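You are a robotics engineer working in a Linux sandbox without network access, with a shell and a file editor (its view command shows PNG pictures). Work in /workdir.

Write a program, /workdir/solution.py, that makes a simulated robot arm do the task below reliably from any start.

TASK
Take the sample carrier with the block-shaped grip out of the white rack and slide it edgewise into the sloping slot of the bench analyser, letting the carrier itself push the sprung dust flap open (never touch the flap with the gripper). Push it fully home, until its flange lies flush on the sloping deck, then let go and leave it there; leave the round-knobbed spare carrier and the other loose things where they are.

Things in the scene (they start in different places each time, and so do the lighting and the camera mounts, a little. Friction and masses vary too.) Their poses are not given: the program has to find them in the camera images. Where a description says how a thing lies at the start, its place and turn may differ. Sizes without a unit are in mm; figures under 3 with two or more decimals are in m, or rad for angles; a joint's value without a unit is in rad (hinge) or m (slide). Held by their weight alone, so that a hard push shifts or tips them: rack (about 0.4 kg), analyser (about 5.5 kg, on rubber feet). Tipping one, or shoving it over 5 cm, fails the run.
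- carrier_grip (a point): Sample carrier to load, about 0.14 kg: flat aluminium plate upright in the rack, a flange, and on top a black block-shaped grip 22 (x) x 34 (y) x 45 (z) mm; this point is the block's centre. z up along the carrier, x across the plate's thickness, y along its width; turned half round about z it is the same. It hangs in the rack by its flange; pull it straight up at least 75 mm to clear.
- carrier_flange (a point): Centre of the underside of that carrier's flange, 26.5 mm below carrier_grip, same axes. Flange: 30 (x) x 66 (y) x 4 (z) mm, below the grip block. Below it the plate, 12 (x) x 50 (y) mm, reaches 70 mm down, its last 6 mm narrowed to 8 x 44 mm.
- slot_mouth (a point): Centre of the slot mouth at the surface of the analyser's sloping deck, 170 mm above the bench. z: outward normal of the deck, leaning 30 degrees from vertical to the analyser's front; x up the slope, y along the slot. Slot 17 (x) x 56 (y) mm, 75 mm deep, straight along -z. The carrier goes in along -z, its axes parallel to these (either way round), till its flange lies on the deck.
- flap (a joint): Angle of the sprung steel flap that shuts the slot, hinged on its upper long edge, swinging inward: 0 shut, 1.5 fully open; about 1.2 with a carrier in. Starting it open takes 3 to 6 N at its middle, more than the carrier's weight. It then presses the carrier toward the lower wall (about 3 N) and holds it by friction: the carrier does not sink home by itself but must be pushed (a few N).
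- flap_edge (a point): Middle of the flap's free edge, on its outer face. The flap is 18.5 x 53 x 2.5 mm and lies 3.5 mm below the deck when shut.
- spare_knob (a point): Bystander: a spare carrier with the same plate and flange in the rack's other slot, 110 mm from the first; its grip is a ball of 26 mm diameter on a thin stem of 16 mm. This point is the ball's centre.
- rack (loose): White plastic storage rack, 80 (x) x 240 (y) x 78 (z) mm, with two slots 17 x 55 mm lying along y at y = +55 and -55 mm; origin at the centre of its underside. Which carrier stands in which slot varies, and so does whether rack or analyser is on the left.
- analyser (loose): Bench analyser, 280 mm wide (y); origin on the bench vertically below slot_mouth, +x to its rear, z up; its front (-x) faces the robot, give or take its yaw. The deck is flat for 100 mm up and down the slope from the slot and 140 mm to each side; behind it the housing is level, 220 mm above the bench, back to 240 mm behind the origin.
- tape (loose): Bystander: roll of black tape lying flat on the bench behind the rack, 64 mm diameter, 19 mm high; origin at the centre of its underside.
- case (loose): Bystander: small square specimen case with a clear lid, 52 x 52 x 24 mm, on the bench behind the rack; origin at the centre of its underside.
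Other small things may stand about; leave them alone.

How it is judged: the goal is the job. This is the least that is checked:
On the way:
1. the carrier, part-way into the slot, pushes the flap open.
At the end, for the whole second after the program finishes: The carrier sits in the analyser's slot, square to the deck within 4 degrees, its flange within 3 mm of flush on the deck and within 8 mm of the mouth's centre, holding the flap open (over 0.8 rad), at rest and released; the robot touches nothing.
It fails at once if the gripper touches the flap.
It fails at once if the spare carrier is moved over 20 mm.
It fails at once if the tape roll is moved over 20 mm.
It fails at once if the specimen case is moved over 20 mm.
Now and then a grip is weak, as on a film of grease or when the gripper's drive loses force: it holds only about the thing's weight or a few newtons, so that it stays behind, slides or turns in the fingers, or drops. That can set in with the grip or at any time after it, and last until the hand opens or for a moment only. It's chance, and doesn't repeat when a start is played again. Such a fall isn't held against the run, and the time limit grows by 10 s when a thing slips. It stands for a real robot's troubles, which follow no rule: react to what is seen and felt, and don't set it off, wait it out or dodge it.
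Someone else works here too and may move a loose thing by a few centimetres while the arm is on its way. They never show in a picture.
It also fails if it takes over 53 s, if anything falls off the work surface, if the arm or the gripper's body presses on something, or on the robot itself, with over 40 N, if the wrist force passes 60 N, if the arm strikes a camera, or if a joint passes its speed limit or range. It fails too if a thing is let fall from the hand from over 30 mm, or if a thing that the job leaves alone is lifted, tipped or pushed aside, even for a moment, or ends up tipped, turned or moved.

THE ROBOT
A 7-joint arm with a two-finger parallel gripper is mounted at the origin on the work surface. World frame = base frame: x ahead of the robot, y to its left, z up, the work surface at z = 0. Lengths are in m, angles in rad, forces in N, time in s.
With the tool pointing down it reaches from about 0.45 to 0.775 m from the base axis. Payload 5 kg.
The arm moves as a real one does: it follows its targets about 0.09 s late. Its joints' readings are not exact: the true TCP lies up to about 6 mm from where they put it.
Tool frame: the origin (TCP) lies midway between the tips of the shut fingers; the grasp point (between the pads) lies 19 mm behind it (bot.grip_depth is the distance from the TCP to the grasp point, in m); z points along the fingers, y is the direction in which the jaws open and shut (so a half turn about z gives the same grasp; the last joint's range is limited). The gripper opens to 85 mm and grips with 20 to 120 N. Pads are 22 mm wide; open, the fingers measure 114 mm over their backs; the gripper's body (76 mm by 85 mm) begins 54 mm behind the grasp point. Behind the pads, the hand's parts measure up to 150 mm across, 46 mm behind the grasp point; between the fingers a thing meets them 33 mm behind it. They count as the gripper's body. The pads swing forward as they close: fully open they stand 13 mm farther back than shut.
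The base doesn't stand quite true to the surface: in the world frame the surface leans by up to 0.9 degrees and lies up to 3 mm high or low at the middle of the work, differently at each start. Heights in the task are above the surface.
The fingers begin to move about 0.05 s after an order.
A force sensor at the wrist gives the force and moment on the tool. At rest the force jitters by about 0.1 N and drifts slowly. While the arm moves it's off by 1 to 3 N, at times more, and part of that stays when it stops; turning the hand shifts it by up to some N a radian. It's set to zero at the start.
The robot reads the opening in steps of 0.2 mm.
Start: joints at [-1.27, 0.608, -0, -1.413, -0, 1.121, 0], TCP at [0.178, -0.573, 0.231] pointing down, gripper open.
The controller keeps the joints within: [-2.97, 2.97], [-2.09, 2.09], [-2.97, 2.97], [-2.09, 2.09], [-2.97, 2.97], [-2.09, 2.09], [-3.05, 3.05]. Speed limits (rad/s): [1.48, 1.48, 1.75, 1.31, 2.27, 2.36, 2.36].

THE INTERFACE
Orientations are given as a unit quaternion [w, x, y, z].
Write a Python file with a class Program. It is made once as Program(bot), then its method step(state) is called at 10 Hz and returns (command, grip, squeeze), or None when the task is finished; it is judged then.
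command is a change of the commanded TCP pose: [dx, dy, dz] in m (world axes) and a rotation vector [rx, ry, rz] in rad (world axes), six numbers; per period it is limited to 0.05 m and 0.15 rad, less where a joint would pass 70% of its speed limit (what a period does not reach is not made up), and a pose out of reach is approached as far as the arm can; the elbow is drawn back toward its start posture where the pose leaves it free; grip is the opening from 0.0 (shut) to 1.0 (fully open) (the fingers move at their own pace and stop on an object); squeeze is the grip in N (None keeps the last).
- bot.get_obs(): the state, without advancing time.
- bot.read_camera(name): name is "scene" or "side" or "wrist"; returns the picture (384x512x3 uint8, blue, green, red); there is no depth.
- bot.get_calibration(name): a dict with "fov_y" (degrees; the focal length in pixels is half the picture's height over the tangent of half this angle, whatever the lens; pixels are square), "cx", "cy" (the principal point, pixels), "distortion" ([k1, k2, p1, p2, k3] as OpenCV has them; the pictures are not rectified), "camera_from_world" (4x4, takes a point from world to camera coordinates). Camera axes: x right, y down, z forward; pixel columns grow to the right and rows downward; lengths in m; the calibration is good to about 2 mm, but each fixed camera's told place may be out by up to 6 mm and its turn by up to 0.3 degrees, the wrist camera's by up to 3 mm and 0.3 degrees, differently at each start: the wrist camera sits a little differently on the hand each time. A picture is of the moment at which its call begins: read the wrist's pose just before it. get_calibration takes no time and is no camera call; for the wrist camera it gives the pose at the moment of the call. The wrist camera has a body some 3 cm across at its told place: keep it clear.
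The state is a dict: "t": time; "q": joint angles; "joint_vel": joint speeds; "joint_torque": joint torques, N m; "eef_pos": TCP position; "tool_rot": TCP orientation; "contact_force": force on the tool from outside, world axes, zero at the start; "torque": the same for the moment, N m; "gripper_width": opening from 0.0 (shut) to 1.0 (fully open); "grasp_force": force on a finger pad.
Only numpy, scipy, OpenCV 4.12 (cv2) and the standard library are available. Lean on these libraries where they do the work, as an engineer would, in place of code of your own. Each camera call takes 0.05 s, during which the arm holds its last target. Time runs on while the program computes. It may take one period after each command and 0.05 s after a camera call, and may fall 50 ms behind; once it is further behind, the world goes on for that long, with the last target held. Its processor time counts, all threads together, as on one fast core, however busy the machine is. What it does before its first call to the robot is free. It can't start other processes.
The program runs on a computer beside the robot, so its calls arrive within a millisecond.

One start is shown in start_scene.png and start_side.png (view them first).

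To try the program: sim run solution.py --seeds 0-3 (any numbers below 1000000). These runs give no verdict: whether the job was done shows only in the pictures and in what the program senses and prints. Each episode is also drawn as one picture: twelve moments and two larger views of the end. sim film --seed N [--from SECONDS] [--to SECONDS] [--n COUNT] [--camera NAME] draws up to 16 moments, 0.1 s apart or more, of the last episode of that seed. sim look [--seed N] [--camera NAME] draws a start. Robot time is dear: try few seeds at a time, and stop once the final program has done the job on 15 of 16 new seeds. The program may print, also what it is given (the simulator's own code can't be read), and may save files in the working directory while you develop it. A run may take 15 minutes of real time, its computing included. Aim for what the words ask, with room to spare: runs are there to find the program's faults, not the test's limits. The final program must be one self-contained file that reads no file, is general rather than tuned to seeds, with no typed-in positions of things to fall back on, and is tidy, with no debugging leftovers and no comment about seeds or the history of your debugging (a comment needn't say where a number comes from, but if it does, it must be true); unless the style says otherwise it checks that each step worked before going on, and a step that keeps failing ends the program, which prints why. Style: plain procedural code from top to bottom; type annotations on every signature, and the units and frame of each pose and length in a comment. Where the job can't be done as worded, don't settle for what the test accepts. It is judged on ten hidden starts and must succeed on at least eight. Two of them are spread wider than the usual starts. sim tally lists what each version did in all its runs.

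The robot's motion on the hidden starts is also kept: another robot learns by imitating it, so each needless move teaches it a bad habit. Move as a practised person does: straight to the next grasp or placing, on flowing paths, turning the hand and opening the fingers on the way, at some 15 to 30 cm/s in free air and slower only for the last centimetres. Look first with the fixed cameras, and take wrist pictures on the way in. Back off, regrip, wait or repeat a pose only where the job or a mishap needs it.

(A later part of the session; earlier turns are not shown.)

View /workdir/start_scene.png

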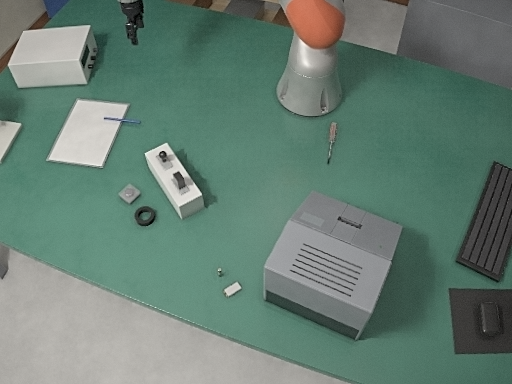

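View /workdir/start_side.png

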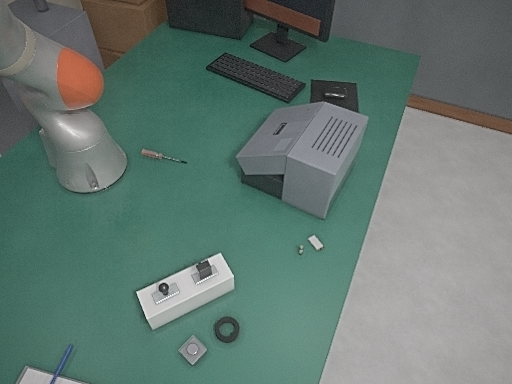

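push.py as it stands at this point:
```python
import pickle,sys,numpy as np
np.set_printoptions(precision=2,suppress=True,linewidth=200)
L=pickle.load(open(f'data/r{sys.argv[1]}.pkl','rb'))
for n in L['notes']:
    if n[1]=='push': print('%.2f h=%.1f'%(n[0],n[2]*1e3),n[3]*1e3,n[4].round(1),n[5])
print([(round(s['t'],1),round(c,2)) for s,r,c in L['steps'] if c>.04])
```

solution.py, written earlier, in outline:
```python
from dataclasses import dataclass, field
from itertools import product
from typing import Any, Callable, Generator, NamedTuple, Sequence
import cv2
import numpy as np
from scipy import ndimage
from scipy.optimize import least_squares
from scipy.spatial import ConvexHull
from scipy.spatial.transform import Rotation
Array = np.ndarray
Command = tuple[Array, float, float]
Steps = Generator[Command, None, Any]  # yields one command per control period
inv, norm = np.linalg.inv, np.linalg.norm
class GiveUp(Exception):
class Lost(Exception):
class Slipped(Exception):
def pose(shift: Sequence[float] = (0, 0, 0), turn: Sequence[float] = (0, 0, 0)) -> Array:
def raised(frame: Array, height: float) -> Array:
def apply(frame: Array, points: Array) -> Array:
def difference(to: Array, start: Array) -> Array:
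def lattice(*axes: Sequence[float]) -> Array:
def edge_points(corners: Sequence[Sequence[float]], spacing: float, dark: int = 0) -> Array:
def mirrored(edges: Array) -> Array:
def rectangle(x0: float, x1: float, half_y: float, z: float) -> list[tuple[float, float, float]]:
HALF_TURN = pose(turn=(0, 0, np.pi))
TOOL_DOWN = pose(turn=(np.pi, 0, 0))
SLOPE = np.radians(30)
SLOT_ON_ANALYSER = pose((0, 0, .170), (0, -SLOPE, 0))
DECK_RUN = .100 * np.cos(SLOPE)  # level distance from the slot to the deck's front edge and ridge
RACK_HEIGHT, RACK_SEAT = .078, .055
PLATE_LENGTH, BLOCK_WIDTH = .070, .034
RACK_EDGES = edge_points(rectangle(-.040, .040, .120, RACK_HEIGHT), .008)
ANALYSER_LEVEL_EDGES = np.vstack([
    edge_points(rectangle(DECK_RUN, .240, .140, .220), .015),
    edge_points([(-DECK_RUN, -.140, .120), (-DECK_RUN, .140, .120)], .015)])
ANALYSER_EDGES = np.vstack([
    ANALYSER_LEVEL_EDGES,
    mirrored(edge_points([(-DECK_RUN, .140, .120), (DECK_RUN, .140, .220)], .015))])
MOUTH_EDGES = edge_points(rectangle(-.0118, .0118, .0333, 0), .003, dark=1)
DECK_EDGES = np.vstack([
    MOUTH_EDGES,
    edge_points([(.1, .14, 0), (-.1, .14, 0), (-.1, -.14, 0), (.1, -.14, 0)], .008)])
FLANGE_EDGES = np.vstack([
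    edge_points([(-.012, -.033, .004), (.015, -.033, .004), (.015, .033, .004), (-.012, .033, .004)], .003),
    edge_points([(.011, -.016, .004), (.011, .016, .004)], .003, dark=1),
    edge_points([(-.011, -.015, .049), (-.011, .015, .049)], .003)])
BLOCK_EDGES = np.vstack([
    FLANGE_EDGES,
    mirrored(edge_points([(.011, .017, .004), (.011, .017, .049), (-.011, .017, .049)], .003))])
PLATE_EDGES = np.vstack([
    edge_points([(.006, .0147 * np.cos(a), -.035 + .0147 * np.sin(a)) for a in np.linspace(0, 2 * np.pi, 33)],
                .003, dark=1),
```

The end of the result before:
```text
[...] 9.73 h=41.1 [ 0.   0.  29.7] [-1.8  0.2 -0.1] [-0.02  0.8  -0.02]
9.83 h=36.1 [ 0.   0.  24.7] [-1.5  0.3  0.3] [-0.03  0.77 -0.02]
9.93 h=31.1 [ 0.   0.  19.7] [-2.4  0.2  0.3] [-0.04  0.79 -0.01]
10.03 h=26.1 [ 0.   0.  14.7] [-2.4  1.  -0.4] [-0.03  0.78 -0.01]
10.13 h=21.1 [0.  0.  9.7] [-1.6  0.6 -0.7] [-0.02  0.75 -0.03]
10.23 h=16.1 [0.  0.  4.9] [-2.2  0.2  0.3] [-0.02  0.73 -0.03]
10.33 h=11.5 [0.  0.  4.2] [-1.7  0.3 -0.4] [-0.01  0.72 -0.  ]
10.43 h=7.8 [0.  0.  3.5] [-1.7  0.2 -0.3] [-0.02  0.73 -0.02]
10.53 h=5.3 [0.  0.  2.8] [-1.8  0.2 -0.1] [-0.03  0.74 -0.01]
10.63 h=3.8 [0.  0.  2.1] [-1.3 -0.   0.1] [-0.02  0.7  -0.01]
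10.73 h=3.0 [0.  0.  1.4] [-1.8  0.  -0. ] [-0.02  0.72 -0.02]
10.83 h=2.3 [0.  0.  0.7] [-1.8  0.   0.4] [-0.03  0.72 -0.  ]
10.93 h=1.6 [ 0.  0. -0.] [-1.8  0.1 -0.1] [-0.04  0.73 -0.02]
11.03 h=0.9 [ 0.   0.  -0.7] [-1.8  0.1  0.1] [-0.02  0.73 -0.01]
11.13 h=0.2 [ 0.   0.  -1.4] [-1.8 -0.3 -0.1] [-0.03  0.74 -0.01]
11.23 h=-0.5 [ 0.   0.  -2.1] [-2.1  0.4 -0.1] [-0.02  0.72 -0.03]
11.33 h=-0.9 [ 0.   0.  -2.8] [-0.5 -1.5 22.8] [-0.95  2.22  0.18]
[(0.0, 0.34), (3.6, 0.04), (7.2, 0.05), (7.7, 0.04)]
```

View /workdir/pics/film_17_2.png

```bash
cd /workdir; python3 push.py 1 | tail -32;python3 push.py 2 | tail -36
cat > ov.py <<'E'
import solution as S, pickle,sys,numpy as np,cv2
from solution import *
np.set_printoptions(precision=1,suppress=True,linewidth=200)
class B:
    def __init__(s,p):s.p=p
    def get_calibration(s,n):return s.p[2]
    def read_camera(s,n):return s.p[3]
def vw(p): return take_picture(B(p),p[0])
def tl(p): return tool_pose(Arm(None,p[1]))
def load(s): return pickle.load(open(f'data/r{s}.pkl','rb'))
def mm(d): return (d*np.r_[[1e3]*3,[57.3]*3]).round(1)
def crop(v,sets,box=(190,85,345,315),k=4):
    im=cv2.resize(v.image[box[1]:box[3],box[0]:box[2]],None,fx=k,fy=k,interpolation=cv2.INTER_CUBIC).clip(0,255).astype(np.uint8)
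    for e,T in sets:
        for p in project(v,apply(T,e[:,:3])): cv2.circle(im,tuple(((p-box[:2]+.5)*k-.5).round().astype(int).tolist()),1,(0,0,255),-1)
    return im
if __name__=='__main__':
  rows=[]
  for s in sys.argv[1:]:
    L=load(s);P=[p for p in L['pics'] if p[0]=='wrist' and p[1]['grasp_force']>1]
    tilt=np.radians([n for n in L['notes'] if n[1]=='plan'][0][3]);h0=raised(pose((0,0,.0315),(0,tilt,0))@TOOL_DOWN,.0187);hold=h0;row=[]
    for p in P:
        v=vw(p);hold=track_hold(v,tl(p),hold);C=tl(p)@inv(hold);print(s,mm(difference(h0@inv(hold),np.eye(4))),support([v],held_edges(v,C),C));row.append(crop(v,[(held_edges(v,C),C)],(190,115,345,315),3))
    rows.append(np.hstack((row+[row[0]*0]*4)[:4]))
  cv2.imwrite('pics/z.png',np.vstack(rows))
E
python3 ov.py 0 1 2
```

View /workdir/pics/z.png

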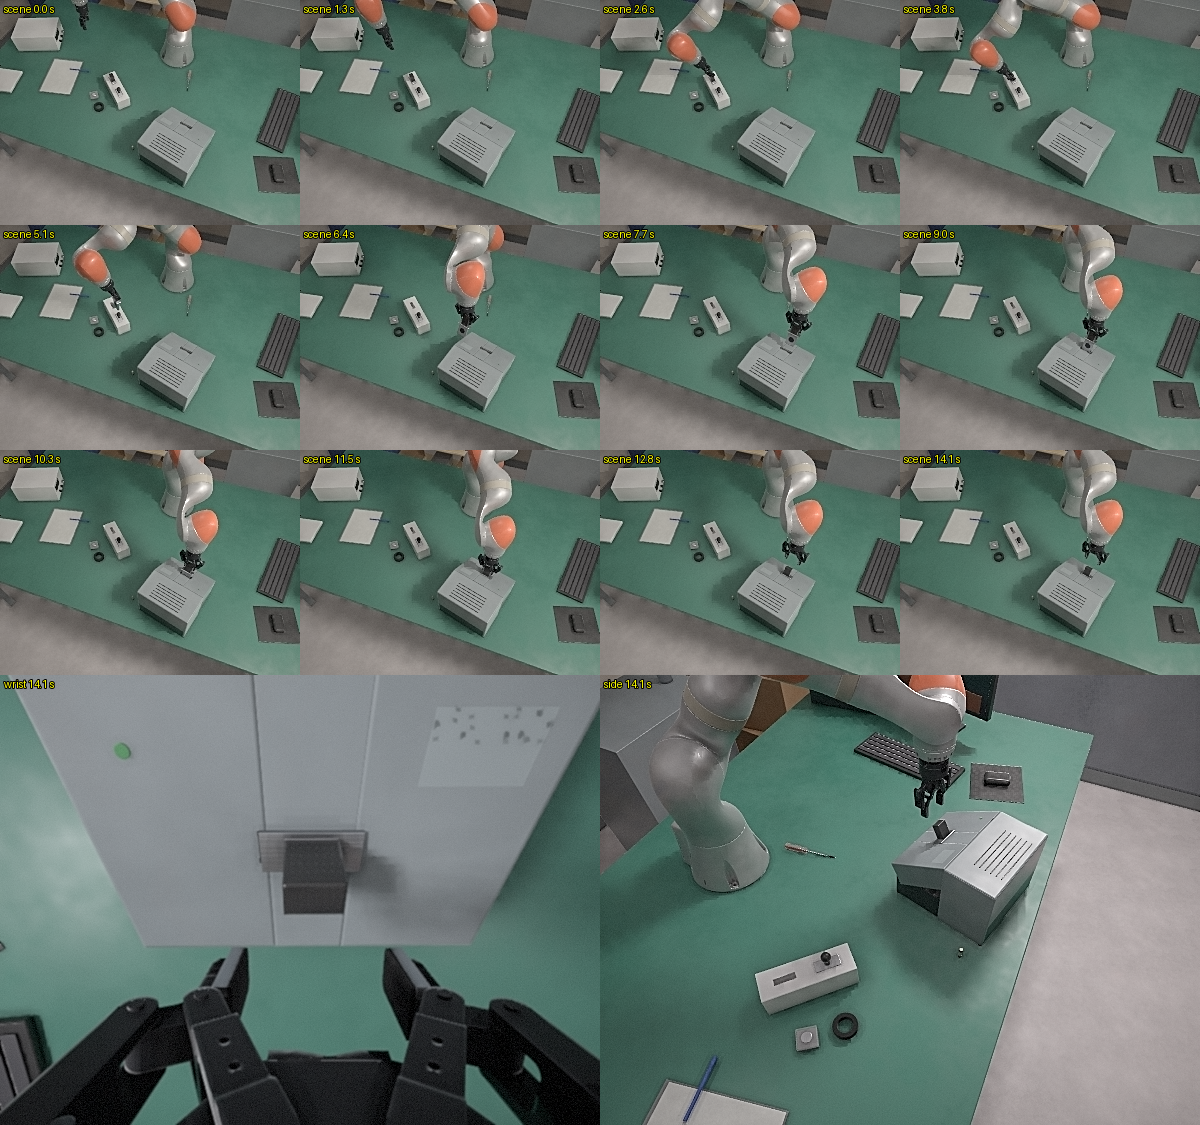

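```text
9.91 h=74.3 [ 0.   0.  70.5] [-0.1  0.4  0.2] [0.01 0.12 0.01]
10.01 h=72.2 [ 0.   0.  69.3] [ 0.2  0.4 -0.1] [0.02 0.12 0.02]
10.11 h=70.8 [ 0.   0.  68.1] [0.4 0.5 0.7] [ 0.01  0.12 -0.  ]
10.21 h=69.6 [ 0.   0.  66.9] [0.6 0.3 0.3] [-0.    0.12  0.01]
10.31 h=68.4 [ 0.   0.  65.7] [0.4 0.3 0.1] [-0.    0.12  0.01]
10.41 h=67.2 [ 0.   0.  64.5] [0.5 0.4 0.3] [0.01 0.09 0.  ]
10.51 h=66.0 [ 0.   0.  63.3] [0.9 0.8 3.2] [ 0.01  0.36 -0.  ]
10.61 h=64.9 [ 0.   0.  62.1] [0.6 0.7 4.4] [ 0.02  0.49 -0.01]
10.71 h=63.7 [ 0.   0.  60.9] [-0.1  0.2  4.9] [-0.05  0.66  0.03]
10.81 h=62.5 [ 0.   0.  59.7] [-1.   0.4  4.6] [-0.04  0.83 -0.  ]
10.91 h=61.0 [ 0.   0.  54.7] [-1.1  0.5  4.4] [-0.02  0.96  0.03]
11.01 h=58.6 [ 0.   0.  49.7] [-2.2  0.2  3.9] [-0.02  1.05  0.03]
11.11 h=55.3 [ 0.   0.  44.7] [-2.1  0.5  2.9] [-0.02  1.    0.03]
11.21 h=51.0 [ 0.   0.  39.7] [-1.9  0.2  2.5] [-0.01  0.87  0.01]
11.31 h=46.1 [ 0.   0.  34.7] [-2.4  0.9  2. ] [0.01 0.98 0.02]
11.41 h=41.1 [ 0.   0.  29.7] [-2.   0.3  0. ] [-0.    0.78  0.03]
11.51 h=36.1 [ 0.   0.  24.7] [-1.9 -0.1  0.2] [0.   0.78 0.04]
11.61 h=31.1 [ 0.   0.  19.7] [-2.6  0.6  0.7] [0.02 0.75 0.07]
11.71 h=26.1 [ 0.   0.  14.7] [-2.3 -0.   0.5] [-0.01  0.74  0.03]
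11.81 h=21.1 [0.  0.  9.7] [-2.3  0.4  0.7] [-0.02  0.74  0.03]
11.91 h=16.1 [0.  0.  4.9] [-1.8  0.7  1. ] [-0.    0.73  0.06]
12.01 h=11.5 [0.  0.  4.2] [-1.7 -0.4  0.2] [0.01 0.71 0.04]
12.11 h=7.8 [0.  0.  3.5] [-2.3  0.3  0.2] [-0.01  0.71  0.06]
12.21 h=5.3 [0.  0.  2.8] [-1.9  0.7  0.6] [-0.    0.71  0.03]
12.31 h=3.8 [0.  0.  2.1] [-1.9  0.5  0.6] [-0.01  0.68  0.03]
12.41 h=3.0 [0.  0.  1.4] [-2.1  0.3  1.2] [0.   0.69 0.04]
12.51 h=2.3 [0.  0.  0.7] [-1.8  0.6  1.2] [0.02 0.71 0.05]
12.61 h=1.6 [ 0.  0. -0.] [-1.8  0.8  1.1] [-0.01  0.68  0.05]
12.71 h=0.9 [ 0.   0.  -0.7] [-1.7  0.4  1.3] [-0.02  0.71  0.06]
12.81 h=0.2 [ 0.   0.  -1.4] [-2.1  0.8  0.9] [0.01 0.68 0.05]
12.91 h=-0.3 [ 0.   0.  -2.1] [-0.4  4.3 21.4] [ 0.27  1.97 -0.21]
[(0.0, 0.35), (5.0, 0.18), (9.0, 0.05), (9.4, 0.05)]
8.19 h=85.5 [ 0.    0.   74.72] [ 0.2  0.4 -0.6] [0.   0.14 0.02]
8.29 h=80.9 [ 0.   0.  72.9] [-0.5  0.6 -0.4] [-0.01  0.12  0.  ]
8.39 h=77.3 [ 0.   0.  71.7] [ 0.2  0.5 -0.7] [-0.    0.13 -0.01]
8.49 h=74.3 [ 0.   0.  70.5] [ 0.4 -0.  -0.9] [0.   0.13 0.01]
8.59 h=72.2 [ 0.   0.  69.3] [-0.2  0.2 -1. ] [-0.01  0.11  0.  ]
8.69 h=70.8 [ 0.   0.  68.1] [-0.2 -0.  -0.4] [-0.    0.11 -0.  ]
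8.79 h=69.6 [ 0.   0.  66.9] [ 0.3  0.1 -0.2] [ 0.02  0.12 -0.  ]
8.89 h=68.4 [ 0.   0.  65.7] [ 0.1  0.5 -0.2] [0.02 0.13 0.02]
8.99 h=67.2 [ 0.   0.  64.5] [-0.1  0.4  0.1] [0.01 0.12 0.  ]
9.09 h=66.0 [ 0.   0.  63.3] [-0.   0.1 -0.2] [0.01 0.14 0.02]
9.19 h=64.9 [ 0.   0.  62.1] [ 0.3 -0.3  3.8] [-0.09  0.43  0.05]
9.29 h=63.7 [ 0.   0.  60.9] [-0.3  0.1  3.9] [0.01 0.61 0.01]
9.39 h=62.5 [ 0.   0.  59.7] [-0.7  0.3  4.2] [ 0.02  0.74 -0.01]
9.49 h=61.0 [ 0.   0.  54.7] [-1.6  0.1  4.1] [0.01 0.9  0.01]
9.59 h=58.7 [ 0.   0.  49.7] [-2.3  0.1  3.5] [-0.    1.02  0.01]
9.69 h=55.3 [ 0.   0.  44.7] [-2.2  0.2  2.2] [-0.01  1.    0.01]
9.79 h=51.0 [ 0.   0.  39.7] [-2.2  0.1  1.7] [-0.01  0.88 -0.01]
9.89 h=46.1 [ 0.   0.  34.7] [-3.1  0.2  1. ] [ 0.    0.99 -0.02]
9.99 h=41.0 [ 0.   0.  29.7] [-2.1  0.6  0.7] [ 0.    0.76 -0.03]
10.09 h=36.0 [ 0.   0.  24.7] [-1.8  0.2 -0.1] [ 0.    0.76 -0.05]
10.19 h=31.0 [ 0.   0.  19.7] [-2.5 -0.1  0.2] [ 0.01  0.75 -0.06]
10.29 h=26.0 [ 0.   0.  14.7] [-2.3  0.  -0.3] [ 0.01  0.74 -0.03]
10.39 h=21.0 [0.  0.  9.7] [-2.5  0.5  0.6] [-0.    0.74 -0.05]
10.49 h=16.0 [0.  0.  4.9] [-2.9 -0.1  0.1] [ 0.01  0.7  -0.05]
10.59 h=11.4 [0.  0.  4.2] [-2.2  0.2  0.1] [ 0.    0.71 -0.03]
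10.69 h=7.8 [0.  0.  3.5] [-1.7  1.1  0. ] [-0.01  0.71 -0.03]
10.79 h=5.2 [0.  0.  2.8] [-2.4  0.2  0.1] [-0.01  0.69 -0.06]
10.89 h=3.7 [0.  0.  2.1] [-2.2  0.   0.2] [ 0.01  0.69 -0.04]
10.99 h=3.0 [0.  0.  1.4] [-1.9  0.1 -0.2] [-0.    0.71 -0.03]
11.09 h=2.3 [0.  0.  0.7] [-2.3  0.3  0.2] [ 0.    0.69 -0.04]
11.19 h=1.6 [ 0.  0. -0.] [-2.1  0.2  0.3] [-0.01  0.7  -0.04]
11.29 h=0.9 [ 0.   0.  -0.7] [-2.2  0.5  0.6] [-0.01  0.7  -0.04]
11.39 h=0.2 [ 0.   0.  -1.4] [-2.5  0.   0.5] [ 0.01  0.68 -0.05]
11.49 h=-0.5 [ 0.   0.  -2.1] [-2.7 -1.5  8.9] [-0.11  1.38  0.08]
11.59 h=-0.7 [ 0.   0.  -2.8] [-2.7 -5.2 25. ] [-0.5   2.7   0.41]
[(0.0, 0.33), (2.7, 0.04), (7.0, 0.42), (7.5, 0.05), (7.9, 0.06)]
0 [ 0.1 -1.3 -0.8 -0.1 -0.  -0. ] 0.8623188405797102
0 [-0.  -1.5 -0.7 -0.  -0.6 -0.1] 0.8333333333333334
0 [-0.4 -1.6 -1.2 -0.1 -0.7 -0.1] 0.8260869565217391
1 [-1.4  1.4 -1.6 -0.1  0.2 -0. ] 0.855072463768116
1 [-0.8  1.4 -0.5 -0.1 -0.1  0. ] 0.9565217391304348
1 [-1.   1.4 -0.7 -0.2  0.   0. ] 0.9202898550724637
2 [ 0.3 -1.  -0.2 -0.1  0.6  0.1] 0.8188405797101449
2 [-0.7 -1.  -1.6  0.3 -4.3  0.1] 0.6811594202898551
2 [-0.5 -1.4 -0.4  0.3 -0.8  0.2] 0.8913043478260869
2 [-0.6 -1.4 -0.6  0.3 -1.2  0.3] 0.8840579710144928
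```

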